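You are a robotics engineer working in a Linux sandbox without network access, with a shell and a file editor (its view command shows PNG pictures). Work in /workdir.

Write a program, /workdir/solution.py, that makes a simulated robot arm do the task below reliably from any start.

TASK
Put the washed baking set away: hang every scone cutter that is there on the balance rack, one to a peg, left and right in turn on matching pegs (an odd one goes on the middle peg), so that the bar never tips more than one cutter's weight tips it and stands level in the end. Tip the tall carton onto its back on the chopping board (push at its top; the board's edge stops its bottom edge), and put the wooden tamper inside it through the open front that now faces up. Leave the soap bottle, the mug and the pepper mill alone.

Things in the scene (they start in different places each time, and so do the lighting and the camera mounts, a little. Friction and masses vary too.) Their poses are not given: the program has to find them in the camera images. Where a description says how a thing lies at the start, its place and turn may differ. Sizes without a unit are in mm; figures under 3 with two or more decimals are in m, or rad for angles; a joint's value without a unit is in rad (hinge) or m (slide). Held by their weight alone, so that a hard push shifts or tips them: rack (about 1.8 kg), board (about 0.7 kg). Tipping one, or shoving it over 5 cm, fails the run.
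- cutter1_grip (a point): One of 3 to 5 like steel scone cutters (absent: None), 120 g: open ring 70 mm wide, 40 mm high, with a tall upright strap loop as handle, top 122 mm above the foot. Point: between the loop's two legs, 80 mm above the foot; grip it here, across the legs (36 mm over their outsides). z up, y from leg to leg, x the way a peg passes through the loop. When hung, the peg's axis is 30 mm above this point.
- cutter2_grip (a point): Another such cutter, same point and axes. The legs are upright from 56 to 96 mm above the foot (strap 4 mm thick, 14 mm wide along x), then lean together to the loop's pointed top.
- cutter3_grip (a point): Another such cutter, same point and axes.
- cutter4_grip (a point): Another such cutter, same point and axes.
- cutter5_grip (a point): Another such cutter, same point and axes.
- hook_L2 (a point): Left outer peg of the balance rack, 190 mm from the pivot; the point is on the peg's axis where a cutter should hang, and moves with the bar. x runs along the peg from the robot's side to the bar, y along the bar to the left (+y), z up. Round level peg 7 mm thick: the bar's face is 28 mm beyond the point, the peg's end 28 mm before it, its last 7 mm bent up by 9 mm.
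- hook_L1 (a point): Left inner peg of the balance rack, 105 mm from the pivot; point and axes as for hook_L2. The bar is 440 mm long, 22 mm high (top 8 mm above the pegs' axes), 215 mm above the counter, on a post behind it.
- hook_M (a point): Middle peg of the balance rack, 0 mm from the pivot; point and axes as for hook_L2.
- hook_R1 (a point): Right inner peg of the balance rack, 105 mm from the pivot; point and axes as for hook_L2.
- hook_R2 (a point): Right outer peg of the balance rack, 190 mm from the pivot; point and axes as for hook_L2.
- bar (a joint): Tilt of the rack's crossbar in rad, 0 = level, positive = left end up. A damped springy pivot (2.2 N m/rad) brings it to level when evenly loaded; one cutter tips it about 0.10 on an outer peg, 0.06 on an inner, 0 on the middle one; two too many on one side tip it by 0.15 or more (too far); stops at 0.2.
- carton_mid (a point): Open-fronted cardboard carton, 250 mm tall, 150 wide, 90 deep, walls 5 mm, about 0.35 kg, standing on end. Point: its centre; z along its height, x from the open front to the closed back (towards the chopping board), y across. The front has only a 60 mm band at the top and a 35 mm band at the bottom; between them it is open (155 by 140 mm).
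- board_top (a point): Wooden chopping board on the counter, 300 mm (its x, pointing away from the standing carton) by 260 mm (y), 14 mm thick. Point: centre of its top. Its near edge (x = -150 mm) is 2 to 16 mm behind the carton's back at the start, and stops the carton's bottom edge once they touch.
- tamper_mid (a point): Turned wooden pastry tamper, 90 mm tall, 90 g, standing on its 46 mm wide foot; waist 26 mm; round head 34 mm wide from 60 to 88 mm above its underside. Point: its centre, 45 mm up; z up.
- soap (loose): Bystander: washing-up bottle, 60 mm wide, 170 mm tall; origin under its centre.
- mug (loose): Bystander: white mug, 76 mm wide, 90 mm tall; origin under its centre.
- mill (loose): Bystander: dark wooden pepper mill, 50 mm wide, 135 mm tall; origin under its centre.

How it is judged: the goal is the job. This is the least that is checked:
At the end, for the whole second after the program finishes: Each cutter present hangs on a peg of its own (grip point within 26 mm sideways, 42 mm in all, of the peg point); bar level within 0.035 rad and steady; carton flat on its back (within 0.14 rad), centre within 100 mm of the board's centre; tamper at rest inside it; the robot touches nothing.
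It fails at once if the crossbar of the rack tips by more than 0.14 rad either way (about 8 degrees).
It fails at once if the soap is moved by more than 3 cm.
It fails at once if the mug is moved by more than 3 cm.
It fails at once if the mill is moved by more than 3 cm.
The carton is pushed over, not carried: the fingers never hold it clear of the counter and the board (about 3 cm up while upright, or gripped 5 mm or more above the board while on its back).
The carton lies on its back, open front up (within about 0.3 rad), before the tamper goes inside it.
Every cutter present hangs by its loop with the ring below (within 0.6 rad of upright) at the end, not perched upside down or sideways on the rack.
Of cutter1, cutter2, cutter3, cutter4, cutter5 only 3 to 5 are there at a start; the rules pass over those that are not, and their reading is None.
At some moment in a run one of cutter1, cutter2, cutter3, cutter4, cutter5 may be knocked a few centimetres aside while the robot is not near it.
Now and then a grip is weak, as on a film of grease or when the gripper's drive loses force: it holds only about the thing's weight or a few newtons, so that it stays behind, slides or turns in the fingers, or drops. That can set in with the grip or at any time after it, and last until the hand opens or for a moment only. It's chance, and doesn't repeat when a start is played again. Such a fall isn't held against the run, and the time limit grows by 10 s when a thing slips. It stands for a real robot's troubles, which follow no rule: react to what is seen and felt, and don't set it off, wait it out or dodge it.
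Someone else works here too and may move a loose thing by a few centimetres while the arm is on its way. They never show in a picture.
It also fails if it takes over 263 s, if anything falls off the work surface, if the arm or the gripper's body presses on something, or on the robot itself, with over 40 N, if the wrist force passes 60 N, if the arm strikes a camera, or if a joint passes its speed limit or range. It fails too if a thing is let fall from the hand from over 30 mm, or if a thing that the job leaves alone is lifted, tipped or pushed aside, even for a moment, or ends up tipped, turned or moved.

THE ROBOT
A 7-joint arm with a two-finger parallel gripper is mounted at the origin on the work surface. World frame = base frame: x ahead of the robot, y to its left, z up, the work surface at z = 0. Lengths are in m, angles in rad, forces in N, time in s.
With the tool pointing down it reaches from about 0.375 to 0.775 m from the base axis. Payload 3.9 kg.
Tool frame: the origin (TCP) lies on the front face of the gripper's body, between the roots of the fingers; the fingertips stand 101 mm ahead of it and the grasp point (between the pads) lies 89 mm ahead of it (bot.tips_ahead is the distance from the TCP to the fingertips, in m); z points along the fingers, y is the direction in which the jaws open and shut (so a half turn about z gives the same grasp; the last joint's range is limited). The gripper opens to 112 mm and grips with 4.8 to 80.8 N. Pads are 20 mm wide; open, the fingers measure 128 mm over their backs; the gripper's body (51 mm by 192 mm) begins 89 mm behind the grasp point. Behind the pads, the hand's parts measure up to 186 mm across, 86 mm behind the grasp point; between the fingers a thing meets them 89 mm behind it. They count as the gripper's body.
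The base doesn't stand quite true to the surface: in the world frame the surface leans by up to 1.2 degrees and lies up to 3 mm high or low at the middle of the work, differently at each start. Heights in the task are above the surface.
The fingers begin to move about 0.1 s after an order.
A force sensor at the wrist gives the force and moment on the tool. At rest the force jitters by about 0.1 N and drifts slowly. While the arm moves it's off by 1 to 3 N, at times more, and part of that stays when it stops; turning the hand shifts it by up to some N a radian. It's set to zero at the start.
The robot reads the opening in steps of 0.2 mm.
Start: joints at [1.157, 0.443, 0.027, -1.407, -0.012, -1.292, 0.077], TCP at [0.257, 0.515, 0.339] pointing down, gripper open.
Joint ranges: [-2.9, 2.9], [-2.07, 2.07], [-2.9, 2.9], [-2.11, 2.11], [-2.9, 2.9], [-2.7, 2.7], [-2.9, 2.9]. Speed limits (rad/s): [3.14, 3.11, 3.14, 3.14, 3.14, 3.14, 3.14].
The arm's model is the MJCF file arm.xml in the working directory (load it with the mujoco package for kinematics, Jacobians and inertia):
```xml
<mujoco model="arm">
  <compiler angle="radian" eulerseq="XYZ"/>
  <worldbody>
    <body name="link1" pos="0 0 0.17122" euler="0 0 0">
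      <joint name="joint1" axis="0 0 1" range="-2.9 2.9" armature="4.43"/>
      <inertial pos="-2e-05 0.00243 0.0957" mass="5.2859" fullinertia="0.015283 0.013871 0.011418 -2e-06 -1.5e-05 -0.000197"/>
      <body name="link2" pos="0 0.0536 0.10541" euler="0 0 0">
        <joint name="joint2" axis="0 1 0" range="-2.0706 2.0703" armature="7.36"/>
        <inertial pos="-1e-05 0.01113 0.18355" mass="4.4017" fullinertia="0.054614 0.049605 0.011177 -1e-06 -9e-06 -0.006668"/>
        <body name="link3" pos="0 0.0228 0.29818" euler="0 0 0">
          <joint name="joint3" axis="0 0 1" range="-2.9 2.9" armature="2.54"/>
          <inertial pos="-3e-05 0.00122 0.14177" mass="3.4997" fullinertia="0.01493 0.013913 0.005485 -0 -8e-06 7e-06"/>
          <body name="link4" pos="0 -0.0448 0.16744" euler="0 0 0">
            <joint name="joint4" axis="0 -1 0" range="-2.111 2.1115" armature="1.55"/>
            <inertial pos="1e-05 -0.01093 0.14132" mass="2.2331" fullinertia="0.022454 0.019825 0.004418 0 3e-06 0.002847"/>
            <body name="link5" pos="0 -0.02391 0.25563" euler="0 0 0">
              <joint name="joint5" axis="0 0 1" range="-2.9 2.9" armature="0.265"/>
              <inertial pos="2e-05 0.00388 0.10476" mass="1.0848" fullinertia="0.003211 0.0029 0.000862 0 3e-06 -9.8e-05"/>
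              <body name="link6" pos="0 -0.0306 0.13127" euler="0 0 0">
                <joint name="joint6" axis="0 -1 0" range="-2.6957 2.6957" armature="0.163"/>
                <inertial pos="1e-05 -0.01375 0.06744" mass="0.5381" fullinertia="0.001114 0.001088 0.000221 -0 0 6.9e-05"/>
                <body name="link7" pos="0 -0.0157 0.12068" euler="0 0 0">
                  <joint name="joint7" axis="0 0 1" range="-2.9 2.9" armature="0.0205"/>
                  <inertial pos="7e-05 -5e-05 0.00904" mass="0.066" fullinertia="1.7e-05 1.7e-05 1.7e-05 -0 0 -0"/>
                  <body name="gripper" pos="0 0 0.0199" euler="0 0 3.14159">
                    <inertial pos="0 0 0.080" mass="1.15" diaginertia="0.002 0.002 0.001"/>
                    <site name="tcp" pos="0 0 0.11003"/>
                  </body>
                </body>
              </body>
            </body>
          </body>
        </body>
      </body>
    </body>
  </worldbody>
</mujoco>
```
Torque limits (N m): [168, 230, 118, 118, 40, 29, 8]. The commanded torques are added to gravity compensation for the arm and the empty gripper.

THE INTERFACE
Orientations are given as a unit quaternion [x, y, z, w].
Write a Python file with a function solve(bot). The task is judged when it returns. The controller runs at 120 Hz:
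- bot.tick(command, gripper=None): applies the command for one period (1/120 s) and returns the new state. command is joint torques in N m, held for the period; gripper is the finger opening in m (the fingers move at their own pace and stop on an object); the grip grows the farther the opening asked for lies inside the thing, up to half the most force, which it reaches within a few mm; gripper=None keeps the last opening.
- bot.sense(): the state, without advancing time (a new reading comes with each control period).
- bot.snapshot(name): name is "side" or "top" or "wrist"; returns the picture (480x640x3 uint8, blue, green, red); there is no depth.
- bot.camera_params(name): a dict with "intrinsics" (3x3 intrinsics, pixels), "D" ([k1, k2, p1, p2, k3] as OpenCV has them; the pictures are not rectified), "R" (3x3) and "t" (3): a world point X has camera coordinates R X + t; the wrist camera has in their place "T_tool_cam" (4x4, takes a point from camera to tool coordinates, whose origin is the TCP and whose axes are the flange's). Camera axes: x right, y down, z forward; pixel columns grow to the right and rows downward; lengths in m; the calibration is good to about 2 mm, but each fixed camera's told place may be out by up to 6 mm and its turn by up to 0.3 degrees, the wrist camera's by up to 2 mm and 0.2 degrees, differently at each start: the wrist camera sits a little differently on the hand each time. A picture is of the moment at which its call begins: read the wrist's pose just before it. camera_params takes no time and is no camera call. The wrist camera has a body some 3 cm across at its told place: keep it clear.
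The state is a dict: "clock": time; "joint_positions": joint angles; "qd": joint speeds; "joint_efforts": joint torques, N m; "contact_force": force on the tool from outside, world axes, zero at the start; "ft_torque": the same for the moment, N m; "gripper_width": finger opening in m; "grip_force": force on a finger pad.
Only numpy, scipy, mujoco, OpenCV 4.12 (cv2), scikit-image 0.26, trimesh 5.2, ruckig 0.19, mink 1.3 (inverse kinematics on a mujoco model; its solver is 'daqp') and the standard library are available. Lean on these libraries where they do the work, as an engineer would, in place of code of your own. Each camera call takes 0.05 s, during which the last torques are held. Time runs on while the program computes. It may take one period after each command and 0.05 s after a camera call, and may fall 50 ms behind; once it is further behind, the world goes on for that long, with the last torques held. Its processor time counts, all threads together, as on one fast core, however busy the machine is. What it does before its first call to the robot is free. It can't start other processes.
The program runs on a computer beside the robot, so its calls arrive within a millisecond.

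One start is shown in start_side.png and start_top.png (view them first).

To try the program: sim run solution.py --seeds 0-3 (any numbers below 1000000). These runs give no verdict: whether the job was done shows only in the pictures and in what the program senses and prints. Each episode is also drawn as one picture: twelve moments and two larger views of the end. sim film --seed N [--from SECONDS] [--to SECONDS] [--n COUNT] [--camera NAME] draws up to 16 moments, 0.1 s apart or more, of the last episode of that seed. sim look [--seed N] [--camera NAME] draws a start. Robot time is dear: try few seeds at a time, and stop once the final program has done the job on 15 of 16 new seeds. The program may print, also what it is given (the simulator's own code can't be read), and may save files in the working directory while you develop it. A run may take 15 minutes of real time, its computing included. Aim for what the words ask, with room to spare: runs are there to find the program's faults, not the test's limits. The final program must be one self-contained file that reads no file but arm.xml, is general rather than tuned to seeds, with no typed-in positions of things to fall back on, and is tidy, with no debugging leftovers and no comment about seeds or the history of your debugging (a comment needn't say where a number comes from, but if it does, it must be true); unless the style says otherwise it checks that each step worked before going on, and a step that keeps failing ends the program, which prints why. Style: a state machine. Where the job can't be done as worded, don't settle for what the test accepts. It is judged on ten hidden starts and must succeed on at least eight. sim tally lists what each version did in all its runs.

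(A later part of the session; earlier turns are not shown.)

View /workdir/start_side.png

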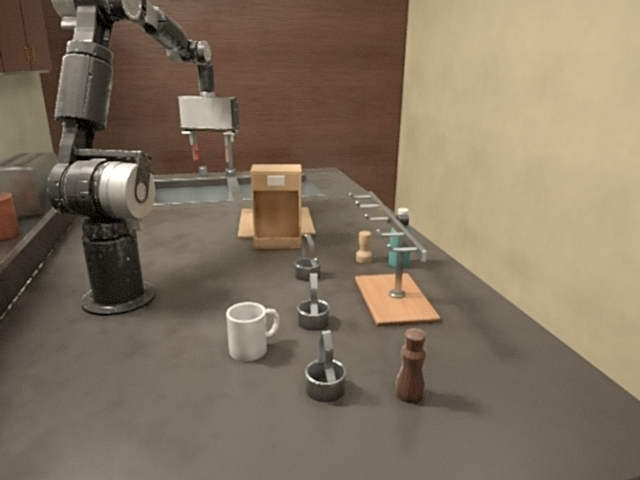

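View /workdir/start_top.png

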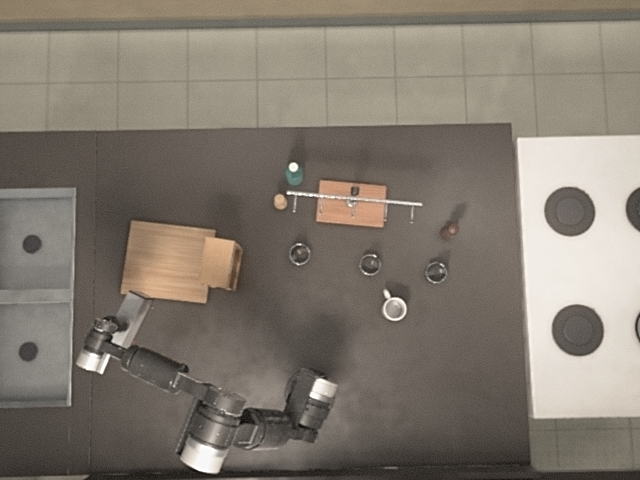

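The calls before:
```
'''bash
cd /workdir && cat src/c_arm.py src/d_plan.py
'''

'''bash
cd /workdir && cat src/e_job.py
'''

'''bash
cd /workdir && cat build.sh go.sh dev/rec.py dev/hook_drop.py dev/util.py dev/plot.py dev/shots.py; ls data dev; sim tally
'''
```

```text

# ---------------------------------------------------------------- the arm

class Bump(Exception):
    """A move met an unexpected force."""


class Slip(Exception):
    """The thing in the hand has gone or is going."""


class Failure(Exception):
    """The job can't go on."""


class Arm:
    """Straight guarded moves of the grasp point under computed-torque control, and pictures."""

    BANDWIDTH = np.array([26.0, 26, 26, 28, 34, 34, 40])
    DRY_FRICTION = np.array([9.5, 14, 5, 5.4, 1.7, 1.25, 0.45])
    VISCOUS_FRICTION = np.array([8, 12, 5, 4.8, 0.7, 0.8, 0.37])

    def __init__(self, bot):
        self.model = mujoco.MjModel.from_xml_path('arm.xml')
        self.model.opt.gravity[:] = 0
        self.data = mujoco.MjData(self.model)
        self.config = mink.Configuration(self.model)
        self.reach = mink.FrameTask('tcp', 'site', position_cost=1.0, orientation_cost=0.3, lm_damping=1e-2)
        self.elbow_up = mink.PostureTask(self.model, cost=[0, 0, 0.003, 0, 0, 0, 0])
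        self.elbow_up.set_target(np.zeros(7))
        self.limits = [mink.ConfigurationLimit(self.model, min_distance_from_limits=0.025)]
        self.speed_limit = mink.VelocityLimit(self.model, {f'joint{i}': 2.3 * DT for i in range(1, 8)})      # rad per round
        self.bot = bot
        self.cameras = {name: bot.camera_params(name) for name in ('top', 'wrist')}
        self.state = bot.sense()
        self.q, self.qd, self.integral = np.array(self.state['joint_positions']), np.zeros(7), np.zeros(7)
        self.force = np.zeros(3)
        self.counter = np.eye(4)        # the counter's frame in the base frame
        self.top_error = np.eye(4)      # correction to the top camera's told pose
        self.gripped = None             # width of the thing in the hand
        self.wants_firm_grip = True     # False once the quickest way to safety is to go on
        self.goal = self.hand()

    @property
    def width(self):
        return self.state['gripper_width']

    def hand(self, q=None):
        self.data.qpos[:] = self.state['joint_positions'] if q is None else q
        mujoco.mj_kinematics(self.model, self.data)
        tcp = np.eye(4)
        tcp[:3, :3], tcp[:3, 3] = self.data.site_xmat[0].reshape(3, 3), self.data.site_xpos[0]
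        return inv(self.counter) @ tcp @ frame(z=GRASP_AHEAD)

    def joints_for(self, hand, q, rounds, limits):
        self.config.update(q)
        self.reach.set_target(mink.SE3.from_matrix(self.counter @ hand @ frame(z=-GRASP_AHEAD)))
        for _ in range(rounds):
            step = mink.solve_ik(self.config, [self.reach, self.elbow_up], 1.0, 'daqp', 1e-4, limits=limits)
            self.config.integrate_inplace(step, 1.0)
        return self.config.q.copy()

    def can_reach(self, hand):
        bearing = np.arctan2(hand[1, 3], hand[0, 3])
        twist = bearing - heading(hand)
        if abs(twist) > 2.5 or not 0.42 < norm(apply(hand, WRIST_CENTRE) - SHOULDER) < 0.86:
            return False
        q = self.joints_for(hand, np.array([bearing, 0.5, 0, -1.5, 0, -1.2, twist]), 8, self.limits)
        return -2.075 < q[3] < -0.35 and q[5] < -0.2 and abs(q[6]) < 2.7 and separation(self.hand(q), hand) < 0.001

    def can_follow(self, start, end):
        """Whether the straight move stays within reach; the start is taken as reachable."""
        count = int(separation(start, end) / 0.12) + 1
        return (abs(heading(end) - heading(start)) < 2.4
                and all(self.can_reach(between(start, end, k / count)) for k in range(count, 0, -1)))

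    def tick(self, q, opening=None):
        """Track the joint goal q for one period."""
        qd = (q - self.q) / DT
        qdd = np.clip((qd - self.qd) / DT, -15, 15)
        error = self.q - self.state['joint_positions']
        self.integral = np.clip(self.integral + 4 * error * DT, -0.02, 0.02)
        w = self.BANDWIDTH
        self.data.qpos[:], self.data.qvel[:] = self.state['joint_positions'], qd
        self.data.qacc[:] = qdd + w * w * (error + self.integral) + 1.8 * w * ((qd + self.qd) / 2 - self.state['qd'])
        mujoco.mj_inverse(self.model, self.data)
        torque = self.data.qfrc_inverse + self.DRY_FRICTION * np.tanh(qd / 0.01) + self.VISCOUS_FRICTION * qd
        self.q, self.qd = q, qd
        self.state = self.bot.tick(torque, opening)
        self.force += 0.25 * (self.state['contact_force'] - self.force)

    def wait(self, seconds, opening=None):
        for _ in range(round(seconds / DT)):
            self.tick(self.q, opening)

    def rest(self):
        """Leave the arm to gravity compensation and joint friction, so that it keeps still while the program thinks."""
        self.state = self.bot.tick(np.zeros(7))

    def weigh(self):
        """The upward force on the hand, averaged at rest."""
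        self.wait(0.08)
        readings = []
        for _ in range(12):
            self.rest()
            readings.append(self.state['contact_force'][2])
        return np.mean(readings)

    def holds(self):
        return self.gripped is not None and self.width > self.gripped - 0.003

    def holds_firmly(self):
        return self.holds() and self.state['grip_force'] > 25

    def move(self, goal, speed=0.45, max_force=15.0, until=None):
        """Move straight to goal; stop with Bump or Slip on trouble.  True if until(change of force) ended the move."""
        start, length, force = self.goal, separation(self.goal, goal), self.force.copy()
        if length < 1e-4:
            return False
        planner, now, then = ruckig.Ruckig(1, DT), ruckig.InputParameter(1), ruckig.OutputParameter(1)
        now.target_position, now.max_velocity = [length], [speed]
        now.max_acceleration, now.max_jerk = [min(3.5 * speed + 0.1, 1.3)], [10.0]
        result, reason = ruckig.Result.Working, None
        while result == ruckig.Result.Working:
            result = planner.update(now, then)
            then.pass_to_input(now)
            self.goal = between(start, goal, then.new_position[0] / length)
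            self.tick(self.joints_for(self.goal, self.q, 1, self.limits + [self.speed_limit]))
            if reason is None:
                if norm(self.force - force) > max_force:
                    reason = Bump(f'{norm(self.force - force):.0f} N on the hand')
                elif self.gripped and not self.holds():
                    reason = Slip('the fingers closed further')
                elif self.gripped and self.wants_firm_grip and not self.holds_firmly():
                    reason = Slip('the grip went weak')
                elif until and until(self.force - force):
                    reason = True
                if reason:
                    now.control_interface = ruckig.ControlInterface.Velocity
                    now.max_acceleration, now.max_jerk = [3.0], [80.0]
        self.wait(0.03)
        self.rest()
        if isinstance(reason, Exception):
            raise reason
        return bool(reason)

    def follow(self, path, speed=0.45, max_force=15.0):
        for goal in path:
            if abs(heading(goal) - heading(self.goal)) > 2.5:       # the last joint can't go the short way round
                halfway = (self.goal[:3, 3] + goal[:3, 3]) / 2
                self.move(hand_at(halfway, (heading(goal) + heading(self.goal)) / 2), speed, max_force)
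            self.move(goal, speed, max_force)

    def fingers(self, opening):
        """Send the fingers to an opening and wait until they stop."""
        self.gripped = None
        self.wait(0.2, opening)
        for _ in range(40):
            before = self.width
            self.wait(0.07)
            if abs(self.width - before) < 0.0003:
                break
        self.rest()

    def grip(self, narrowest, widest):
        """Close the fingers; True if they stopped on something of a width in the given range."""
        self.fingers(max(narrowest - 0.007, 0))
        if narrowest < self.width < widest:
            self.gripped, self.wants_firm_grip = self.width, True
        return self.gripped is not None

    def look(self, name='wrist'):
        self.wait(0.08)
        self.rest()
        hand, camera = self.hand(), self.cameras[name]
        image = self.bot.snapshot(name)
        if name == 'top':
            T = np.eye(4)
            T[:3, :3], T[:3, 3] = camera['R'], camera['t']
            return View(image, camera, inv(self.counter) @ self.top_error @ inv(T)).without([apply(hand, corners(HAND_BODY))])
        hidden = [apply(hand, corners(box)) for box in (*finger_boxes(self.width), HAND_IN_PICTURE)]
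        return View(image, camera, hand @ frame(z=-GRASP_AHEAD) @ camera['T_tool_cam']).without(hidden)


# ---------------------------------------------------------------- keeping clear of things
# Obstacles are clouds of surface points; the hand is a few boxes and its load a few cylinders.

CLOUD_STEP = 0.008
SAFE_HEIGHT = 0.290             # of the grasp point: the empty hand then passes over everything
STAND_OFF = 0.070               # from the grasp, where the hand takes a last look
LOW_CARRY = 0.018               # things are carried this low wherever the way is clear, so that a fall is short
MARGINS = (0.013, 0.008, 0.004)

CUTTER_LOAD = ((0.035, 0.0, 0.042), (0.026, 0.042, 0.057), (0.019, 0.057, 0.122))      # radius, bottom, top
TAMPER_LOAD = ((0.023, 0.0, 0.030), (0.017, 0.030, 0.090))


def box_cloud(box):
    axes = [np.linspace(a, b, int((b - a) / CLOUD_STEP) + 2) for a, b in box.T]
    points = np.stack(np.meshgrid(*axes), -1).reshape(-1, 3)
    return points[((points == box[0]) | (points == box[1])).any(1)]


def round_cloud(cylinders):
    rings = []
    for radius, bottom, top in cylinders:
        levels = [(radius, z) for z in np.linspace(bottom, top, int((top - bottom) / 0.012) + 2)]
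        levels += [(r, top) for r in np.arange(0.003, radius, 0.010)]
        rings += [circle(r, z, int(2 * np.pi * r / CLOUD_STEP) + 2)[:, 0] for r, z in levels]
    return np.concatenate(rings)


CUTTER_CLOUD, TAMPER_CLOUD = round_cloud(CUTTER_LOAD), round_cloud(TAMPER_LOAD)
CARTON_CLOUD, BOARD_CLOUD = box_cloud(CARTON_BOX), top_outline(*BOARD_BOX, CLOUD_STEP)[:, 0]
BAR_CLOUD = np.concatenate([box_cloud(box) for box in (BAR, *PEG_BOXES)])
STAND_CLOUD = np.concatenate([top_outline(*RACK_BASE, CLOUD_STEP)[:, 0], box_cloud(RACK_POST)])


class Space:
    """Room for the hand, at some opening and perhaps with a load (cylinders, pose in the hand), among obstacles."""

    FAR = 0.04

    def __init__(self, cloud, opening, load=None):
        self.cloud = np.ascontiguousarray(cloud.T, np.float32)
        self.cylinders, self.to_load = (load[0], inv(load[1]).astype(np.float32)) if load else ((), None)
        boxes = np.concatenate([finger_boxes(opening), [HAND_BODY, HAND_CAMERA, HAND_WRIST]])
        self.corners = np.concatenate([corners(box) for box in boxes])
        self.centres = np.float32(boxes.mean(1))[..., None]
        self.halves = np.float32(boxes[:, 1] - boxes[:, 0])[..., None] / 2

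    def gaps(self, hand):
        """Distances of the hand and of its load from the nearest obstacle; negative where they overlap."""
        points = np.float32(hand[:3, :3].T) @ (self.cloud - np.float32(hand[:3, 3:]))
        points = points[:, (np.abs(points[0]) < 0.135) & (np.abs(points[1]) < 0.135) & (points[2] < 0.15)]
        gaps = np.array([self.FAR, self.FAR])
        if points.size:
            outside = np.abs(points - self.centres) - self.halves
            overlap = outside.max(1).min()
            gaps[0] = overlap if overlap < 0 else np.sqrt(np.square(np.maximum(outside, 0)).sum(1).min())
        if points.size and self.cylinders:
            x, y, z = self.to_load[:3, :3] @ points + self.to_load[:3, 3:]
            for radius, bottom, top in self.cylinders:
                beside, beyond = np.hypot(x, y) - radius, np.abs(z - np.clip(z, bottom, top))
                gaps[1] = min(gaps[1], np.where(beyond > 0, np.hypot(np.maximum(beside, 0), beyond), beside).min())
        if (self.corners @ hand[2, :3]).min() + hand[2, 3] < 0.003:
            gaps[0] = -1
        return np.minimum(gaps, self.FAR)

    def passable(self, path, margin):
        """Whether hand and load keep the margin along the path; where they start with less, they may not lose any."""
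        allowed = np.minimum(margin, self.gaps(path[0]) - 0.0015)
        if (self.gaps(path[-1]) < allowed).any():
            return False
        for start, end in itertools.pairwise(path):
            length, share = separation(start, end), 0.0
            while length > 1e-4 and share < 1:
                gaps = self.gaps(between(start, end, share))
                if (gaps < allowed).any():
                    return False
                allowed = np.clip(gaps - 0.0015, allowed, margin)
                share += max(gaps.min() - margin / 2, 0.006) / length
        return True


def ways_up(space, arm, start, height, margin, lift=0.0):
    """Clear paths from start up to a height: straight, or else with a lift and a step aside first."""
    low = shifted(start, (0, 0, lift))
    paths = [[start]] + [[start, low, frame(*(distance * frame(yaw=heading(start) + np.pi + turn)[:3, 0])) @ low]
                         for distance in (0.035, 0.08, 0.15) for turn in np.array([0, 1, -1, 2, -2, 3, -3, 4]) * np.pi / 4]
    for path in paths:
        path.append(at_height(path[-1], height))
        if space.passable(path, margin) and all(map(arm.can_reach, path[-2:])):
            yield path


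def way_in(cloud, target, arm, grasp, opening, margin):
    """A path from the safe height to the grasp whose last leg brings the target between the fingers; or None."""
    around, with_target = Space(cloud, opening), Space(np.concatenate([cloud, target]), opening)
    if around.gaps(grasp)[0] < margin or not arm.can_reach(grasp):
        return None
    pitch = np.arcsin(grasp[2, 0])
    for slant in (0, pitch / 2, -np.copysign(0.4, pitch)):          # along the fingers, steeper, flatter
        near = grasp @ frame(STAND_OFF * np.sin(slant), 0, -STAND_OFF * np.cos(slant))
        if around.passable([grasp, near], margin) and arm.can_reach(near):
            for path in ways_up(with_target, arm, near, SAFE_HEIGHT, margin):
                return [*path[::-1], grasp]
    return None


def way_across(space, arm, start, goals, heights, margin):
    """A path for the loaded hand: up from start, across at the lowest clear height, and to the first of the goals it can."""
    goals = list(itertools.islice((goal for goal in goals if (space.gaps(goal) > [margin, 0.002]).all() and arm.can_reach(goal)), 6))
    for height in heights if goals else ():
        ends = [[at_height(goal, height), goal] for goal in goals]
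        ends = [end for end in ends if space.passable(end[::-1], margin)]
        lift = LOW_CARRY if (start[2, 3] < heights[0] - 0.005) else 0.0
        for path in itertools.islice(ways_up(space, arm, start, height, margin, lift), 12 if ends else 0):
            for end in ends:
                if space.passable([path[-1], end[0]], margin) and arm.can_follow(path[-1], end[0]):
                    return path[1:] + end
    return None
```

```text

# ---------------------------------------------------------------- grasps

Grasp = collections.namedtuple('Grasp', 'pose opening widths')      # hand in the thing's frame; opening before; widths after

# Across the loop's legs: the cutter can then go straight onto a peg.
HANGING_GRASPS = [Grasp(hand_at((0, 0, CUTTER_GRIP), 0, pitch), 0.068, (0.033, 0.041))
                  for pitch in (0, 0.1, 0.2, 0.3, -0.1, 0.4, -0.2, 0.5)]


def clearing_grasps():
    """Grasps, high on the legs or across the loop's top, that only serve to pull a cutter out from under the rack."""
    costed = []
    for pitch in np.arange(-0.9, 0.91, 0.15):
        costed += [(abs(pitch) + 2 * abs(twist), Grasp(hand_at((0, 0, 0.086), twist, pitch), 0.068, (0.030, 0.043)))
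                   for twist in (0, 0.12, -0.12)]
        costed += [(abs(pitch) + abs(twist), Grasp(hand_at((0, 0, 0.107), side + twist, pitch), 0.064, (0.011, 0.036)))
                   for twist in (0, 0.25, -0.25, 0.5, -0.5, 0.7, -0.7) for side in (np.pi / 2, -np.pi / 2)]
    return [grasp for _, grasp in sorted(costed, key=lambda item: item[0])]


CLEARING_GRASPS = clearing_grasps()

# Across the ring of a fallen cutter: the hand at a growing angle to the cutter's axis, then also leaning sideways.
RING_GRASPS = [Grasp(frame(yaw=aside) @ hand_at((-0.015 * abs(aside), 0, 0.022), yaw, sign * angle), 0.094, (0.064, 0.078))
               for aside in (0, 0.25, -0.25, 0.5, -0.5) for angle in (0.9, 1.1, 1.3, 1.5, 1.7, 1.9, 2.1, 2.3, 2.5)
               for yaw, sign in ((0, 1), (np.pi, -1))]


def tamper_grasps(tamper):
    """By the head from any side if it stands, by the waist if it lies."""
    if tamper[2, 2] < 0.7:
        along, waist = np.arctan2(tamper[1, 2], tamper[0, 2]), apply(tamper, [0, 0, 0.041])
        return [Grasp(inv(tamper) @ hand_at(waist, yaw, pitch), 0.074, (0.022, 0.044))
                for pitch in (0, 0.25, -0.25, 0.5, -0.5, 0.7, -0.7) for yaw in (along, along + np.pi)]
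    bearing, head = np.arctan2(tamper[1, 3], tamper[0, 3]), apply(tamper, [0, 0, TAMPER_GRIP])
    return [Grasp(inv(tamper) @ hand_at(head, bearing + turn, pitch), 0.066, (0.030, 0.038))
            for pitch in (0, 0.2, -0.2, 0.4, -0.4, 0.6, -0.6, 0.8, -0.8) for turn in sorted(np.arange(-1.8, 1.81, 0.2), key=abs)]


# ---------------------------------------------------------------- the job

class Job:
    """The state machine: each state is a method that acts, checks the outcome and returns the next state."""

    MAX_SETBACKS = 5            # of any one kind
    MOVED_AT_MOST = 0.095       # how far a knocked cutter is followed without a new count

    def __init__(self, bot):
        self.arm = Arm(bot)
        self.parked = at_height(self.arm.goal, 0.32)
        self.rack = self.board = self.carton = self.tamper = None
        self.bystanders = []    # a point cloud each
        self.stowed = False     # whether the tamper is in the carton
        self.total = 0          # how many cutters there are
        self.standing = []      # poses of the cutters that stand on the counter
        self.fallen = []        # and of those that lie on their sides
        self.postponed = []     # places of cutters that can't be gripped as things stand
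        self.hung = set()       # names of the loaded pegs
        self.last_side = None   # 'L' or 'R': where the latest cutter went
        self.held = None        # pose in the hand of the thing gripped
        self.peg = None         # where the cutter in the hand is to go
        self.lost_at = None     # where the hand was at the latest trouble
        self.resume = None      # the state that carries the thing in the hand on its way
        self.setbacks = collections.Counter()

    def run(self):
        state = self.survey
        try:
            while state:
                self.say(state.__name__)
                try:
                    state = state()
                except (Bump, Slip) as trouble:
                    self.setback(f'{type(trouble).__name__.lower()} in {state.__name__}', trouble)
                    state = self.recover
        except Failure as reason:
            self.say(f'giving up: {reason}')

    def say(self, text):
        print(f"{self.arm.state['clock']:6.1f} s  {text}")

    def setback(self, kind, detail=None):
        self.say(f'  {kind}' + (f' ({detail})' if detail else ''))
        self.setbacks[kind] += 1
        if self.setbacks[kind] >= self.MAX_SETBACKS:
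            raise Failure(f'{kind}, {self.MAX_SETBACKS} times')

    # ------------------------------------------------------------ what is where

    def loose_things(self, but=None):
        """Point clouds of the cutters, the tamper and the bystanders, but for one thing given by its pose."""
        clouds = [apply(T, CUTTER_CLOUD) for T in self.standing + self.fallen if T is not but]
        clouds += [self.rack.peg(name) - [0, 0, CUTTER_HANG] + CUTTER_CLOUD for name in self.hung]
        if self.tamper is not None and self.tamper is not but:
            clouds.append(apply(self.tamper, TAMPER_CLOUD))
        return clouds + self.bystanders

    def obstacles(self, but=None):
        return np.concatenate(self.loose_things(but) + [apply(self.rack.T, STAND_CLOUD), apply(self.rack.bar, BAR_CLOUD),
                                                        apply(self.carton, CARTON_CLOUD), apply(self.board, BOARD_CLOUD)])

    def wooden_boxes(self):
        return [(self.board, BOARD_BOX), (self.carton, CARTON_BOX), (self.rack.T, RACK_BASE)]

    def floor(self, point):
        """Height of what a thing at this place would stand on."""
        if self.carton[2, 2] < 0.5 and (np.abs(apply(inv(self.carton), point)[1:]) < CARTON[1:] / 2).all():
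            return BOARD[2] + CARTON_WALL
        for T, (low, high) in ((self.board, BOARD_BOX), (self.rack.T, RACK_BASE)):
            local = apply(inv(T), point)[:2]
            if (local > low[:2]).all() and (local < high[:2]).all():
                return high[2]
        return 0.0

    def in_carton(self, tamper):
        return self.floor(apply(tamper, [0, 0, 0.045])) > BOARD[2]

    def mouth(self):
        return apply(self.carton, [-CARTON[0] / 2, 0, np.mean(CARTON_MOUTH)])

    def note_cutters(self, view, centre, reach):
        """Enter the standing cutters that a view shows near a place, each instead of the entry it most likely is."""
        rims = wrist_rims(self.below_rack(view), centre, reach)
        distances = np.array([[norm(T[:2, 3] - rim[:2, 3]) for T in self.standing] for rim in rims])
        distances = np.minimum(distances.reshape(len(rims), len(self.standing)), self.MOVED_AT_MOST)
        known = {i: j for i, j in zip(*linear_sum_assignment(distances)) if distances[i, j] < self.MOVED_AT_MOST}
        for i, rim in enumerate(rims):
            if i in known:
                self.standing[known[i]] = rim
            else:
                self.standing.append(rim)
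        return rims

    def census(self, views, spots):
        """List the standing cutters anew from wrist pictures, going to look at any of the spots not yet explained."""
        self.standing = []
        for view in views:
            self.add_cutters(view, view.eye, 0.32)
        for spot in spots:
            if all(norm(T[:2, 3] - spot) > 0.05 for T in self.standing) and self.arm.can_reach(self.viewpoint(spot)):
                self.add_cutters(self.look_from(self.viewpoint(spot)), spot, 0.15)

    def add_cutters(self, view, centre, reach):
        for rim in wrist_rims(self.below_rack(view), centre, reach):
            self.standing = [T for T in self.standing if norm(T[:2, 3] - rim[:2, 3]) > 0.06] + [rim]

    def forget(self, cutter):
        self.standing, self.fallen = ([T for T in poses if T is not cutter] for poses in (self.standing, self.fallen))

    # ------------------------------------------------------------ looking

    def below_rack(self, view):
        return view.without(self.rack.overhead())

    def viewpoint(self, spot):
        """A hand pose from which the wrist camera looks down on a spot, past the bar."""
        x, y, _ = apply(inv(self.rack.T), [*spot[:2], 0])
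        yaw = heading(self.rack.T) if abs(y) < 0.36 else np.arctan2(spot[1], spot[0])
        for ahead in (0.03, 0.0, -0.04, -0.08, 0.06, 0.09):         # of the camera; its sight line meets the bar's level at 0.4 of this
            if abs(x + 0.4 * ahead - BAR[:, 0].mean()) > 0.030 or abs(y) > 0.28:
                break
        return hand_at((*(spot[:2] + (ahead - 0.07) * np.array([np.cos(yaw), np.sin(yaw)])), SAFE_HEIGHT), yaw)

    def rack_viewpoint(self, y):
        return hand_at(apply(self.rack.T, [-0.12, y, 0.32]), heading(self.rack.T), 0.28)

    def look_from(self, hand):
        self.rise()
        self.arm.wait(DT, OPEN)
        self.arm.follow([hand])
        return self.arm.look()

    def look_from_above(self):
        """The top picture, with the arm swung back to where it started."""
        self.rise()
        self.arm.follow([self.parked])
        return self.arm.look('top')

    def rack_moved(self, view):
        """Follow the rack if the view shows that it has been moved."""
        before = self.rack
        if view.sees(apply(before.bar, BAR_CLOUD[::20])).mean() > 0.25:
            self.rack = before.followed(view)
        if self.rack is not before:
            self.say(f'  the rack has moved by {separation(self.rack.T, before.T) * 1000:.0f} mm')
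        return self.rack is not before

    # ------------------------------------------------------------ moves that states share

    def rise(self):
        """Take the empty hand up to the safe height."""
        if self.arm.goal[2, 3] < SAFE_HEIGHT - 0.002:
            space = Space(self.obstacles(), self.arm.width)
            paths = (path for margin in MARGINS for path in ways_up(space, self.arm, self.arm.goal, SAFE_HEIGHT, margin))
            self.arm.follow(next(paths, [at_height(self.arm.goal, SAFE_HEIGHT)]), 0.3)

    def plan_grasp(self, thing, entry, cloud, choices):
        """The first of the choices (grasps, margin, way_on) with a clear way in and on: (grasp, path in), or None."""
        around, target = self.obstacles(but=entry), apply(thing, cloud)
        for grasps, margin, way_on in choices:
            ways = ((grasp, way_in(around, target, self.arm, thing @ grasp.pose, grasp.opening, margin)) for grasp in grasps)
            for grasp, path in itertools.islice(((grasp, path) for grasp, path in ways if path), 5):
                if way_on(around, path[-1], inv(grasp.pose), margin):
                    return grasp, path
        return None

    def take(self, thing, entry, grasp, path, sight):
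        """Go in along a path and grip the thing, checking on it with sight(view, pose).  True if it is in the hand."""
        arm = self.arm
        arm.wait(DT, grasp.opening)
        arm.follow(path[:1])
        arm.follow(path[1:-1], 0.3, 8)

        view = arm.look()
        seen = None if self.rack_moved(view) else sight(self.below_rack(view), thing)
        if seen is not None:
            near, at = (seen @ inv(thing) @ hand for hand in path[-2:])
            if Space(self.obstacles(but=entry), grasp.opening).passable([path[-2], near, at], 0.003) and arm.can_reach(at):
                if separation(near, arm.goal) > 0.006:
                    arm.move(near, 0.2, 5)
                try:
                    arm.move(at, 0.10, 5)
                except Bump:
                    arm.move(near, 0.10, 50)
                    raise
                again = sight(self.below_rack(arm.look()), seen)
                if again is not None and norm(again[:2, 3] - seen[:2, 3]) < 0.006 and arm.grip(*grasp.widths):
                    self.held = inv(grasp.pose)
                    return True
        self.setback('no grip: the thing was not where expected')
        arm.fingers(grasp.opening)
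        arm.follow(path[-2::-1], 0.3, 8)
        return False

    def put_down(self, hand):
        """Lower the load until it lands, at about this hand pose, and let go."""
        arm = self.arm
        arm.wants_firm_grip = False
        if arm.goal[2, 3] > hand[2, 3] + 0.030:
            arm.move(shifted(hand, (0, 0, 0.030)), 0.25, 6)
        for above, speed in ((0.005, 0.05), (-0.004, 0.012)):
            if arm.goal[2, 3] > hand[2, 3] + above and arm.move(shifted(hand, (0, 0, above)), speed, 50, lambda force: force[2] > 3):
                break
        self.let_go()

    def let_go(self):
        """Open the fingers and draw them back off the thing, if there is room to."""
        arm = self.arm
        arm.fingers(min(max(arm.gripped or 0, LOOP_WIDTH) + 0.026, OPEN))
        self.held = None
        back = shifted(arm.goal, -0.06 * arm.goal[:3, 2])
        if arm.can_reach(back) and Space(self.obstacles(), arm.width).passable([arm.goal, back], 0.004):
            arm.move(back, 0.25, 8)

    # ------------------------------------------------------------ states: survey and carton

    def survey(self):
        """Find everything in the top picture, then measure the rack, the counter and the cutters with the wrist."""
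        arm = self.arm
        top = arm.look('top')
        self.board, self.carton = find_board_and_carton(top)
        self.rack = rough = find_rack(top, self.board)
        if min(rough.evidence([top]), evidence([top], board_shape, self.board)[0]) < 0.35:
            self.setback('rack or board not found')
            return self.survey
        arm.move(self.parked)
        views = [self.look_from(self.rack_viewpoint(y)) for y in (-0.2, 0.0, 0.2)]
        rack = measure_rack(views, rough)
        if min(rack.evidence([view]) for view in views) < 0.4:
            self.setback('the wrist camera does not confirm the rack')
            arm.follow([self.parked])
            return self.survey

        # The rack's base gives the counter's plane, and its place shows the top camera's error.
        self.rack = Rack(frame(*rack.T[:2, 3], 0, heading(rack.T)))
        arm.counter, arm.top_error = rack.T @ inv(self.rack.T), rack.T @ inv(rough.T)
        arm.goal = inv(arm.counter) @ arm.goal
        for view in views:
            view.T = inv(arm.counter) @ view.T
        top.T, self.board, self.carton = (self.rack.T @ inv(rough.T) @ T for T in (top.T, self.board, self.carton))

        spots, mug = top_rims(top)
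        tamper, mill = find_turned_wood(top, self.wooden_boxes())
        for (radius, height), places in ((SOAP, find_soap(top)), (MILL, mill), (MUG, [] if mug is None else [mug[:2, 3]])):
            self.bystanders += [round_cloud([(radius + 0.006, 0, height)]) + [*place, 0] for place in places]
        if mug is not None:
            self.bystanders.append(apply(mug, box_cloud(MUG_HANDLE)))
        self.tamper = frame(*tamper[0]) if tamper else None
        self.census(views, spots)
        self.total = len(self.standing)
        self.say(f'  {self.total} cutters')
        return self.tip_carton

    def tip_carton(self):
        """Push the carton's top band with the sides of both fingers until it falls onto the board."""
< truncated lines 297-432 >
....look_from_above()
        views = [self.look_from(self.rack_viewpoint(y)) for y in (0.2, 0.0, -0.2)]
        self.fallen = []
        self.census(views, [p for p in top_rims(top)[0] if all(norm(p - self.rack.peg(name)[:2]) > 0.05 for name in self.hung)])
        self.total = max(self.total, len(self.hung) + len(self.standing))
        missing = self.total - len(self.hung) - len(self.standing)

        known = self.loose_things() + self.rack.overhead() + self.fixed_outlines()
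        spots = [spot for view in [*views, top] for spot in clutter(view.without(known))] if missing else []
        tried = []
        for spot in sorted(spots, key=lambda p: 0 if self.lost_at is None else norm(p - self.lost_at)):
            if len(self.fallen) < missing and all(norm(spot - p) > 0.05 for p in tried) and self.arm.can_reach(self.viewpoint(spot)):
                tried.append(spot)
                cutter = self.look_for_fallen(spot)
                if cutter is not None:
                    self.fallen.append(cutter)
        return self.pick_fallen_cutter if self.fallen else self.inspect_rack

    def fixed_outlines(self):
        """Solids that cover the carton, the rack's post and the edges of its base and of the board."""
        solids = [apply(self.carton, corners(CARTON_BOX)), apply(self.rack.T, corners(RACK_POST + [[-0.01, -0.006, 0], [0, 0.006, 0]]))]
        for (T, box), axis, side in itertools.product(((self.board, BOARD_BOX), (self.rack.T, RACK_BASE)), (0, 1), (0, 1)):
            edge = box.copy()
            edge[:, axis] = box[side, axis] + np.array([-0.003, 0.003])
            solids.append(apply(T, corners(edge)))
        return solids

    def look_for_fallen(self, spot):
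        view = self.below_rack(self.look_from(self.viewpoint(spot)))
        return find_fallen_cutter(view.without(self.loose_things()), spot, self.floor)

    def pick_fallen_cutter(self):
        """Grip a fallen cutter across its ring."""
        cutter = self.fallen[0]
        choices = [(RING_GRASPS, margin, way) for margins in (MARGINS[:2], MARGINS[2:])
                   for way in (self.way_to_stand_up, self.way_to_lay_out) for margin in margins]
        plan = self.plan_grasp(cutter, cutter, CUTTER_CLOUD, choices)
        if plan is None:
            self.setback('no clear way to grip a fallen cutter')
            if not self.standing:
                raise Failure('a fallen cutter lies where the hand cannot get at it')
            return self.pick_cutter
        if not self.take(cutter, cutter, *plan, sight_ring):
            return self.search_cutters
        self.forget(cutter)
        self.resume = self.right_cutter
        return self.right_cutter

    def right_cutter(self):
        """Stand the cutter up, or if the hand's angle doesn't allow that, lay it down in the open to grip it better."""
        def either(*args):
            return self.way_to_stand_up(*args) or self.way_to_lay_out(*args)

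        self.arm.follow(self.way_on(either, 'nowhere to put the fallen cutter'), 0.2, 8)
        down = self.lowered(CUTTER_CLOUD)
        cutter = down @ self.held
        self.put_down(down)
        if cutter[2, 2] > 0.5:
            self.standing.append(frame(*cutter[:2, 3]))
        else:
            self.lost_at = apply(cutter, [0, 0, RIM_HEIGHT / 2])[:2]
            self.fallen.append(cutter)
            self.rise()
            self.forget(cutter)
            self.fallen += [T for T in [self.look_for_fallen(self.lost_at)] if T is not None]
        return self.pick_fallen_cutter if self.fallen else self.inspect_rack

    def open_spots(self, cloud, near):
        """Places on the counter, nearest first, where a cutter is in nothing's way and easy to grip."""
        grid = apply(self.rack.T, [[x, y, 0] for x in np.arange(-0.28, 0.16, 0.03) for y in np.arange(-0.42, 0.43, 0.03)])
        grid = grid[(norm(grid, axis=1) > 0.44) & (norm(grid, axis=1) < 0.70)]
        grid = grid[KDTree(cloud[:, :2]).query(grid[:, :2])[0] > 0.062]
        hand = Space(cloud, 0.068)
        for spot in sorted(grid, key=lambda p: norm(p[:2] - near[:2])):
            if not self.floor(spot) and hand.gaps(hand_at(spot + [0, 0, CUTTER_GRIP], heading(self.rack.T)))[0] > 0.025:
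                yield spot

    def way_to_spot(self, cloud, start, held, margin, poses_at, lowest=LOW_CARRY):
        """A path that brings the held cutter just above one of the poses that poses_at(spot) offers at an open spot."""
        spots = itertools.islice(self.open_spots(cloud, start[:3, 3]), 0, 60, 2)
        space = Space(cloud, self.arm.gripped or LOOP_WIDTH, (CUTTER_LOAD, held))
        downs = (T @ inv(held) for spot in spots for T in poses_at(spot))
        goals = (shifted(hand, (0, 0, LOW_CARRY)) for hand in downs if space.gaps(hand)[0] > margin and self.arm.can_reach(hand))
        lift = start[2, 3] - apply(start @ held, CUTTER_CLOUD)[:, 2].min()
        return way_across(space, self.arm, start, goals, [lift + z for z in (lowest, 0.15, 0.25)], margin)

    def way_to_set_down(self, cloud, start, held, margin):
        yaw = heading(start @ held)
        yaws = yaw + wrap(heading(self.rack.T) - yaw, np.pi), yaw
        return self.way_to_spot(cloud, start, held, margin, lambda spot: [frame(*spot, a) for a in yaws])

    def way_to_stand_up(self, cloud, start, held, margin):
        """The hand can't lie flat, so the cutter may be let go leaning; its heavy ring then rights it."""
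        lean = max(np.arccos(-held[2, 2]) - 0.85, 0)
        if lean > 0.7:
            return None
        lean, yaw = min(lean, 0.45), heading(start @ held @ frame(pitch=-np.pi / 4))
        return self.way_to_spot(cloud, start, held, margin, lowest=0.040, poses_at=lambda spot: [
            frame(*spot[:2], 0.035 * np.sin(lean), yaw + turn, lean) for turn in (0, 0.6, -0.6, 1.2, -1.2, 1.8, -1.8)])

    def way_to_lay_out(self, cloud, start, held, margin):
        yaw, hand = heading(start @ held @ frame(pitch=-np.pi / 2)), Space(cloud, RING_GRASPS[0].opening)

        def poses_at(spot):
            for turn in (0, 0.6, -0.6, 1.2, -1.2, 1.8, -1.8):
                T = on_its_side(spot, yaw + turn)
                if any(hand.gaps(T @ grasp.pose)[0] > 0.02 and self.arm.can_reach(T @ grasp.pose) for grasp in RING_GRASPS[:4]):
                    yield T

        return self.way_to_spot(cloud, start, held, margin, poses_at)

    def next_pegs(self):
        """The pegs that may be loaded next: the match of a lone cutter, else one of a new pair, else the middle one."""
        for pair in (('L1', 'R1'), ('L2', 'R2')):
            if len(self.hung & set(pair)) == 1:
                return [name for name in pair if name not in self.hung]
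        if len(self.standing) + len(self.fallen) == 1:
            names = ['M']
        else:
            names = [name for name in (('L2', 'R2') if 'L1' in self.hung else ('L1', 'R1')) if name[0] != self.last_side]
        if self.hung & set(names):
            raise Failure('no free peg that keeps the rack balanced')
        return names

    def on_peg(self, held, along=-0.005, height=THREADING_HEIGHT):
        """The hand pose that has the held cutter `along` its peg from the peg's point, with the peg `height` above its foot.

        A hand that leans too far back to reach leans less, and tilts the cutter instead.
        """
        def hand(x, z, tilt):
            return frame(*self.rack.peg(self.peg), heading(self.rack.T)) @ frame(x, pitch=tilt) @ frame(z=-z) @ inv(held)

        tilts = (tilt for tilt in (0, 0.08, 0.16, 0.24)
                 if self.arm.can_reach(hand(BEFORE_PEG, THREADING_HEIGHT, tilt)) and self.arm.can_reach(hand(0, 0.135, tilt)))
        return hand(along, height, next(tilts, 0))

    def way_to_peg(self, cloud, start, held, margin):
        goal, lift = self.on_peg(held, BEFORE_PEG), start[2, 3] - (start @ held)[2, 3]
        heights = [z for z in (lift + LOW_CARRY, lift + 0.055, goal[2, 3], lift + 0.16, lift + 0.26) if z > min(start[2, 3], goal[2, 3]) - 0.005]
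        return way_across(Space(cloud, LOOP_WIDTH, (CUTTER_LOAD, held)), self.arm, start, [goal], heights, min(margin, 0.010))

    def room_at(self, name, but):
        """Whether a cutter can come to this peg and hang there without meeting one that stands on the counter."""
        return all(norm(T[:2, 3] - self.rack.peg(name)[:2]) > 0.072 for T in self.standing if T is not but)

    def pick_cutter(self):
        """Grip the cutter nearest the rack and choose its peg; one that can't go straight there is moved first."""
        queue = sorted(self.standing, key=lambda T: (any(norm(T[:2, 3] - p) < 0.02 for p in self.postponed),
                                                     norm(apply(inv(self.rack.T), T[:3, 3])[:2] * [1, 0.1] - [0.06, 0])))
        choices = [(T, name) for T in queue for name in self.next_pegs() if self.room_at(name, T)]
        expected, self.peg = choices[0] if choices else (queue[0], None)

        view = self.look_from(self.viewpoint(expected[:2, 3]))
        self.rack_moved(view)
        rims = self.note_cutters(view, expected[:2, 3], 0.2)
        if any(T is expected for T in self.standing):
            self.setback('a cutter is not where it was')
            return self.search_cutters
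        rim = min(rims, key=lambda T: norm(T[:2, 3] - expected[:2, 3]))
        if norm(rim[:2, 3] - expected[:2, 3]) > 0.025:
            self.setback('a cutter has moved')
            return self.pick_cutter

        cutter = locate_cutter(self.below_rack(view), rim, heading(self.rack.T))
        hanging = [(HANGING_GRASPS if self.peg else [], margin, self.way_to_peg) for margin in MARGINS]
        clearing = [(CLEARING_GRASPS, margin, self.way_to_set_down) for margin in MARGINS]
        plan = self.plan_grasp(cutter, rim, CUTTER_CLOUD, hanging[:2] + clearing[:2] + hanging[2:] + clearing[2:])
        if plan is None:
            self.setback('no clear way to grip a cutter')
            self.postponed.append(rim[:2, 3])
            return self.pick_cutter
        if not self.take(cutter, rim, *plan, sight_cutter):
            return self.pick_cutter
        self.forget(rim)
        self.resume = self.carry_cutter if any(plan[0] is grasp for grasp in HANGING_GRASPS) else self.set_cutter_down
        return self.resume

    def watch_cutter(self, view, may_slide):
        """Follow the cutter in the hand; Slip if it has slid or swung too far to be hung like that."""
        held = locate_held(view, self.arm.hand(), self.held)
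        if held is not None:
            swung, self.held = abs((inv(self.held) @ held)[0, 2]), held
            slid = inv(held)[2, 3] - CUTTER_GRIP
            if slid > may_slide or swung > 0.25:
                self.resume = None
                raise Slip(f'the cutter slid {slid * 1000:.0f} mm and swung {swung:.2f} rad')

    def carry_cutter(self):
        """Try the grip with a small lift, then bring the cutter in front of its peg."""
        arm = self.arm
        arm.move(shifted(arm.goal, (0, 0, max(LOW_CARRY - (arm.goal @ self.held)[2, 3], 0))), 0.1, 8)
        self.watch_cutter(arm.look(), 0.008)
        arm.follow(self.way_on(self.way_to_peg, 'no clear way to the peg'), 0.25, 8)
        view = arm.look()
        self.watch_cutter(view, 0.016)
        return self.carry_cutter if self.rack_moved(view) else self.hang_cutter

    def hang_cutter(self):
        """Thread the loop over the peg, and lower it with the bar until the peg has nearly all its weight."""
        arm = self.arm
        before, threaded, touching = (self.on_peg(self.held, BEFORE_PEG), self.on_peg(self.held), self.on_peg(self.held, height=CUTTER_HANG))
        if separation(before, arm.goal) > 0.004:
            arm.move(before, 0.1, 5)
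        arm.wants_firm_grip = False
        try:
            arm.move(threaded, 0.13, 4)
        except Bump:
            arm.move(before, 0.10, 50)
            raise
        self.resume = None
        carried, sag = arm.weigh(), CUTTER_WEIGHT * PEGS[self.peg] ** 2 / PIVOT_STIFFNESS
        for share in (0.5, 0.9) if sag > 0.01 else (0.9,):
            arm.move(shifted(touching, (0, 0, 0.0005 - share * sag)), 0.035, 50, lambda _: arm.force[2] - carried > 1.55 * CUTTER_WEIGHT)
            load = arm.weigh() - carried
            self.say(f'  load {load:.2f} at {1000*(touching[2,3]-arm.goal[2,3]):.1f}')
            if load > CUTTER_WEIGHT:
                break
        self.arm.look()
        self.let_go()
        return self.inspect_rack

    def set_cutter_down(self):
        """Stand the held cutter on an open part of the counter, to be gripped afresh."""
        self.resume = self.set_cutter_down
        self.arm.follow(self.way_on(self.way_to_set_down, 'nowhere to set the cutter down'), 0.2, 8)
        down = self.lowered(CUTTER_CLOUD)
        cutter = down @ self.held
        self.put_down(down)
        self.standing.append(frame(*cutter[:2, 3]))
        return self.pick_cutter

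    # ------------------------------------------------------------ states: trouble and the end

    def recover(self):
        """After a bump or a slip: get what is still held to safety, else open the hand and take stock."""
        arm = self.arm
        self.lost_at = arm.goal[:2, 3]
        if arm.holds():
            return self.secure_load
        self.let_go()
        self.rise()
        if self.carton[2, 2] > 0.5:
            return self.check_carton
        return self.inspect_rack if self.stowed else self.search_tamper

    def secure_load(self):
        """Put the load straight down, to be gripped afresh; where there is no room for that, go on with it."""
        arm = self.arm
        cloud, cylinders = (CUTTER_CLOUD, CUTTER_LOAD) if self.stowed else (TAMPER_CLOUD, TAMPER_LOAD)
        arm.wants_firm_grip = False
        down = self.lowered(cloud)
        thing = down @ self.held
        space = Space(self.obstacles(), arm.width, (cylinders, self.held))
        if not (arm.can_reach(down) and space.passable([arm.goal, shifted(down, (0, 0, 0.004))], 0.002)):
            return self.resume or self.set_cutter_down
        self.put_down(down)
        if not self.stowed:
            self.tamper = thing
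            return self.pick_tamper
        if thing[2, 2] > 0.8:
            self.standing.append(frame(*thing[:2, 3]))
            return self.pick_cutter
        return self.search_cutters

    def finish(self):
        """Check that the loaded bar is level and has come to rest."""
        self.arm.wait(1.0)
        before, self.rack = self.rack, self.rack.inspected(self.arm.look())
        if abs(self.rack.tilt) > 0.03 or abs(self.rack.tilt - before.tilt) > 0.006:
            self.setback('the bar is not level and still', f'{self.rack.tilt:+.3f} rad')
            return self.finish
        self.say(f'done: {len(self.hung)} cutters hung, bar at {self.rack.tilt:+.3f} rad, tamper in the carton')
        return None


def solve(bot):
    Job(bot).run()
```

```text
cd /workdir; cat src/[a-e]_*.py > solution.py; cat solution.py $HOOK dev/rec.py > dev/run.py
cd /workdir; sh build.sh; sim run dev/run.py --seeds $1 > last.txt; python3 - <<'P'
import re,os
for l in open('last.txt'):
    m=re.match(r'seed (\d+):',l)
    if m: s=m[1]
    m=re.search(r'FILE (\S+)',l)
    if m: os.rename(m[1],f'data/r{s}.pkl')
P
cat last.txt

# ---- recording wrapper for development
import pickle, traceback
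class Rec:
    def __init__(s,bot): s.bot=bot; s.shots=[]; s.log=[]; s.job=None; s.said=[]; s.g=0.112
    def sense(s): return s.bot.sense()
    def camera_params(s,n): return s.bot.camera_params(n)
    def tick(s,c,g=None):
        st=s.bot.tick(c,g); s.g=s.g if g is None else g
        s.log.append(np.r_[st['clock'],st['joint_positions'],st['contact_force'],st['gripper_width'],st['grip_force'],s.job.arm.goal[:3,3],s.g,st['ft_torque'],s.job.arm.q]); return st
    def snapshot(s,n):
        a=s.job.arm; im=s.bot.snapshot(n)
        s.shots.append(dict(n=n,t=a.state['clock'],hand=a.hand(),w=a.width,im=cv2.imencode('.jpg',im,[cv2.IMWRITE_JPEG_QUALITY,98,cv2.IMWRITE_JPEG_SAMPLING_FACTOR,cv2.IMWRITE_JPEG_SAMPLING_FACTOR_444])[1],counter=a.counter.copy(),top_error=a.top_error.copy(),held=s.job.held,rack=s.job.rack and (s.job.rack.T,s.job.rack.tilt),carton=s.job.carton,board=s.job.board,tamper=s.job.tamper,standing=list(s.job.standing),state=s.said[-1][1] if s.said else ''))
        return im
def solve(bot):
    r=Rec(bot); r.job=j=Job(r); say=j.say
    def say2(t):
        say(t)
        if not t.startswith(' '): r.said.append((j.arm.state['clock'],t))
    j.say=say2
    if 'HOOK' in globals(): HOOK(j)
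    try: j.run()
    except Exception: print(traceback.format_exc())
    fn=f'data/r_{int(abs(j.arm.cameras["top"]["t"][0])*1e6)}.pkl'; print('FILE',fn)
    pickle.dump(dict(shots=r.shots,log=np.array(r.log),cams=j.arm.cameras,said=r.said),open(fn,'wb'))

def HOOK(j):
    # development only: let the tamper and the second cutter fall from the hand, once each
    a=j.arm; tick=a.tick; st=dict(t=False,c=False)
    def t2(q,opening=None):
        if a.gripped and j.held is not None:
            z=(a.goal@j.held)[2,3]
            if not j.stowed and not st['t'] and z>0.11: st['t']=True; st['until']=a.state['clock']+.25; opening=0.05; print('DROP tamper')
            elif j.stowed and len(j.hung)==1 and not st['c'] and z>0.125: st['c']=True; st['until']=a.state['clock']+.25; opening=0.05; print('DROP cutter')
        if 'until' in st:
            a.wants_firm_grip=False
            if a.state['clock']>st['until']: del st['until']; opening=0.02
        tick(q,opening)
    a.tick=t2
import pickle,sys,glob,time
from scipy.spatial.transform import Rotation
for f in ('a_head','b_vision'): exec(compile(open(f'src/{f}.py').read(),f,'exec'))
np.set_printoptions(precision=4,suppress=True,linewidth=170)
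BODY=np.array([[-.0255,-.096,-.175],[.0255,.096,-.085]])
def mkview(n,T,im,c,w=0.112):
    if n=='wrist':
        G=T@frame(z=GRASP_AHEAD)
        v=View(im,c,T@c['T_tool_cam']).without([apply(G,corners(b)) for b in [*finger_boxes(w),np.array([[-.1,-.15,-.1],[.0255,.15,-.083]])]])
    else:
        X=np.eye(4);X[:3,:3]=c['R'];X[:3,3]=c['t'];v=View(im,c,inv(X))
    v.image=im; return v
def load(s):
    o=pickle.load(open(f'data/s{s}.pkl','rb'))
    return [mkview(n,T,im,o['cams'][n]) for n,T,im in o['shots']]
def draw(v,parts,z=1,col=(0,255,0),im=None):
    if im is None: im=cv2.resize(v.image,None,fx=z,fy=z,interpolation=cv2.INTER_CUBIC)
    for shape,T in parts:
      for m in shape(apply(inv(T),v.eye)):
        if len(m):
            for u in v.project(apply(T,m[:,0])): cv2.circle(im,tuple(np.round((u+.5)*z-.5).astype(int).tolist()),1 if z>1 else 0,col,-1)
    return im
def crop(v,parts,P,r=50,z=3):
    im=draw(v,parts,z); u=(v.project(np.array([P]))[0]*z).astype(int)
    return cv2.getRectSubPix(im,(2*r*z,2*r*z),tuple(map(float,u)))
def tile(ims,n,name='m.png'):
    ims=ims+[ims[0]*0]*(-len(ims)%n); cv2.imwrite(name,np.vstack([np.hstack(ims[i:i+n]) for i in range(0,len(ims),n)]))
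def pr(T): return np.r_[T[:3,3],Rotation.from_matrix(T[:3,:3]).as_euler('ZYX')]
def run(s): return pickle.load(open(f'data/r{s}.pkl','rb'))
def rview(o,k):
    S=o['shots'][k]; im=cv2.imdecode(S['im'],1); c=o['cams'][S['n']]; hand=S['hand']
    if S['n']=='top':
        T=np.eye(4);T[:3,:3],T[:3,3]=c['R'],c['t']; v=View(im,c,inv(S['counter'])@S['top_error']@inv(T)).without([apply(hand,corners(HAND_BODY))])
    else: v=View(im,c,hand@frame(z=-GRASP_AHEAD)@c['T_tool_cam']).without([apply(hand,corners(b)) for b in (*finger_boxes(S['w']),HAND_IN_PICTURE)])
    v.image=im; return v
exec(open('dev/util.py').read())
o=run(sys.argv[1]); t0,t1=map(float,sys.argv[2:4]); L=o['log']; L=L[(L[:,0]>=t0)&(L[:,0]<=t1)]
n=int(sys.argv[4]) if len(sys.argv)>4 else 6
for i in range(0,len(L)-n,n):
    r=L[i:i+n].mean(0); print('%.2f F %6.2f %6.2f %6.2f w %5.1f g %5.1f  p %.4f %.4f %.4f'%(r[0],*r[8:11],r[11]*1e3,r[12],*r[13:16]))
exec(open('dev/util.py').read())
o=run(sys.argv[1]); t0,t1=map(float,sys.argv[2:4]); ims=[]
for k,S in enumerate(o['shots']):
    if t0<=S['t']<=t1:
        v=rview(o,k); im=v.image.copy(); e=cv2.Canny((v.clear*255).astype(np.uint8),50,100); im[e>0]=(255,128,0)
        if S['held'] is not None and 'tamper' not in S['state']: draw(v,[(cutter_shape,S['hand']@S['held'])],im=im)
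        cv2.putText(im,f"{k} {S['t']:.1f} {S['state']} w={S['w']*1e3:.1f}",(5,350),0,.6,(0,255,255),2); ims.append(im[:360] if S['n']=='wrist' else im[60:420])
tile(ims[:16],3 if len(ims)<=12 else 4)
data:
layouts.pkl
r104.pkl
r115.pkl
r120.pkl
r121.pkl
r135.pkl
r5.pkl
r6.pkl
rtop5.pkl
s10.pkl
s11.pkl
s2.pkl
s4.pkl
s5.pkl
s6.pkl
s7.pkl
s8.pkl
s9.pkl

dev:
arm.py
grips.py
hook_drop.py
mc.py
mc2.py
p0.py
p1.py
plot.py
rec.py
run.py
shots.py
t1.py
t10.py
t11.py
t2.py
t3.py
t4.py
t5.py
t6.py
t7.py
t8.py
t9.py
util.py
vis.py
version 1, dev/p0.py: 1 runs, on seeds 0; peak wrist force 0 N, highest fall 0 mm, largest shift of a thing to be left alone 0 mm
version 2, dev/p1.py: 1 runs, on seeds 2; peak wrist force 7 N, highest fall 0 mm, largest shift of a thing to be left alone 0 mm
version 3, dev/p1.py: 8 runs, on seeds 4-11; peak wrist force 2 N, highest fall 0 mm, largest shift of a thing to be left alone 0 mm
version 4, dev/run.py: 1 runs, on seeds 5; peak wrist force 22 N, highest fall 7 mm, largest shift of a thing to be left alone 0 mm
version 5, dev/run.py: 1 runs, on seeds 5; peak wrist force 10 N, highest fall 86 mm, largest shift of a thing to be left alone 0 mm
version 6, dev/run.py: 2 runs, on seeds 5-6; peak wrist force 10 N, highest fall 18 mm, largest shift of a thing to be left alone 0 mm
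version 7, dev/run.py: 4 runs, on seeds 104,115,121,135; peak wrist force 13 N, highest fall 3 mm, largest shift of a thing to be left alone 0 mm
version 8, dev/run.py: 2 runs, on seeds 5,120; peak wrist force 23 N, highest fall 96 mm, largest shift of a thing to be left alone 0 mm
The program as it stands hasn't run.
```

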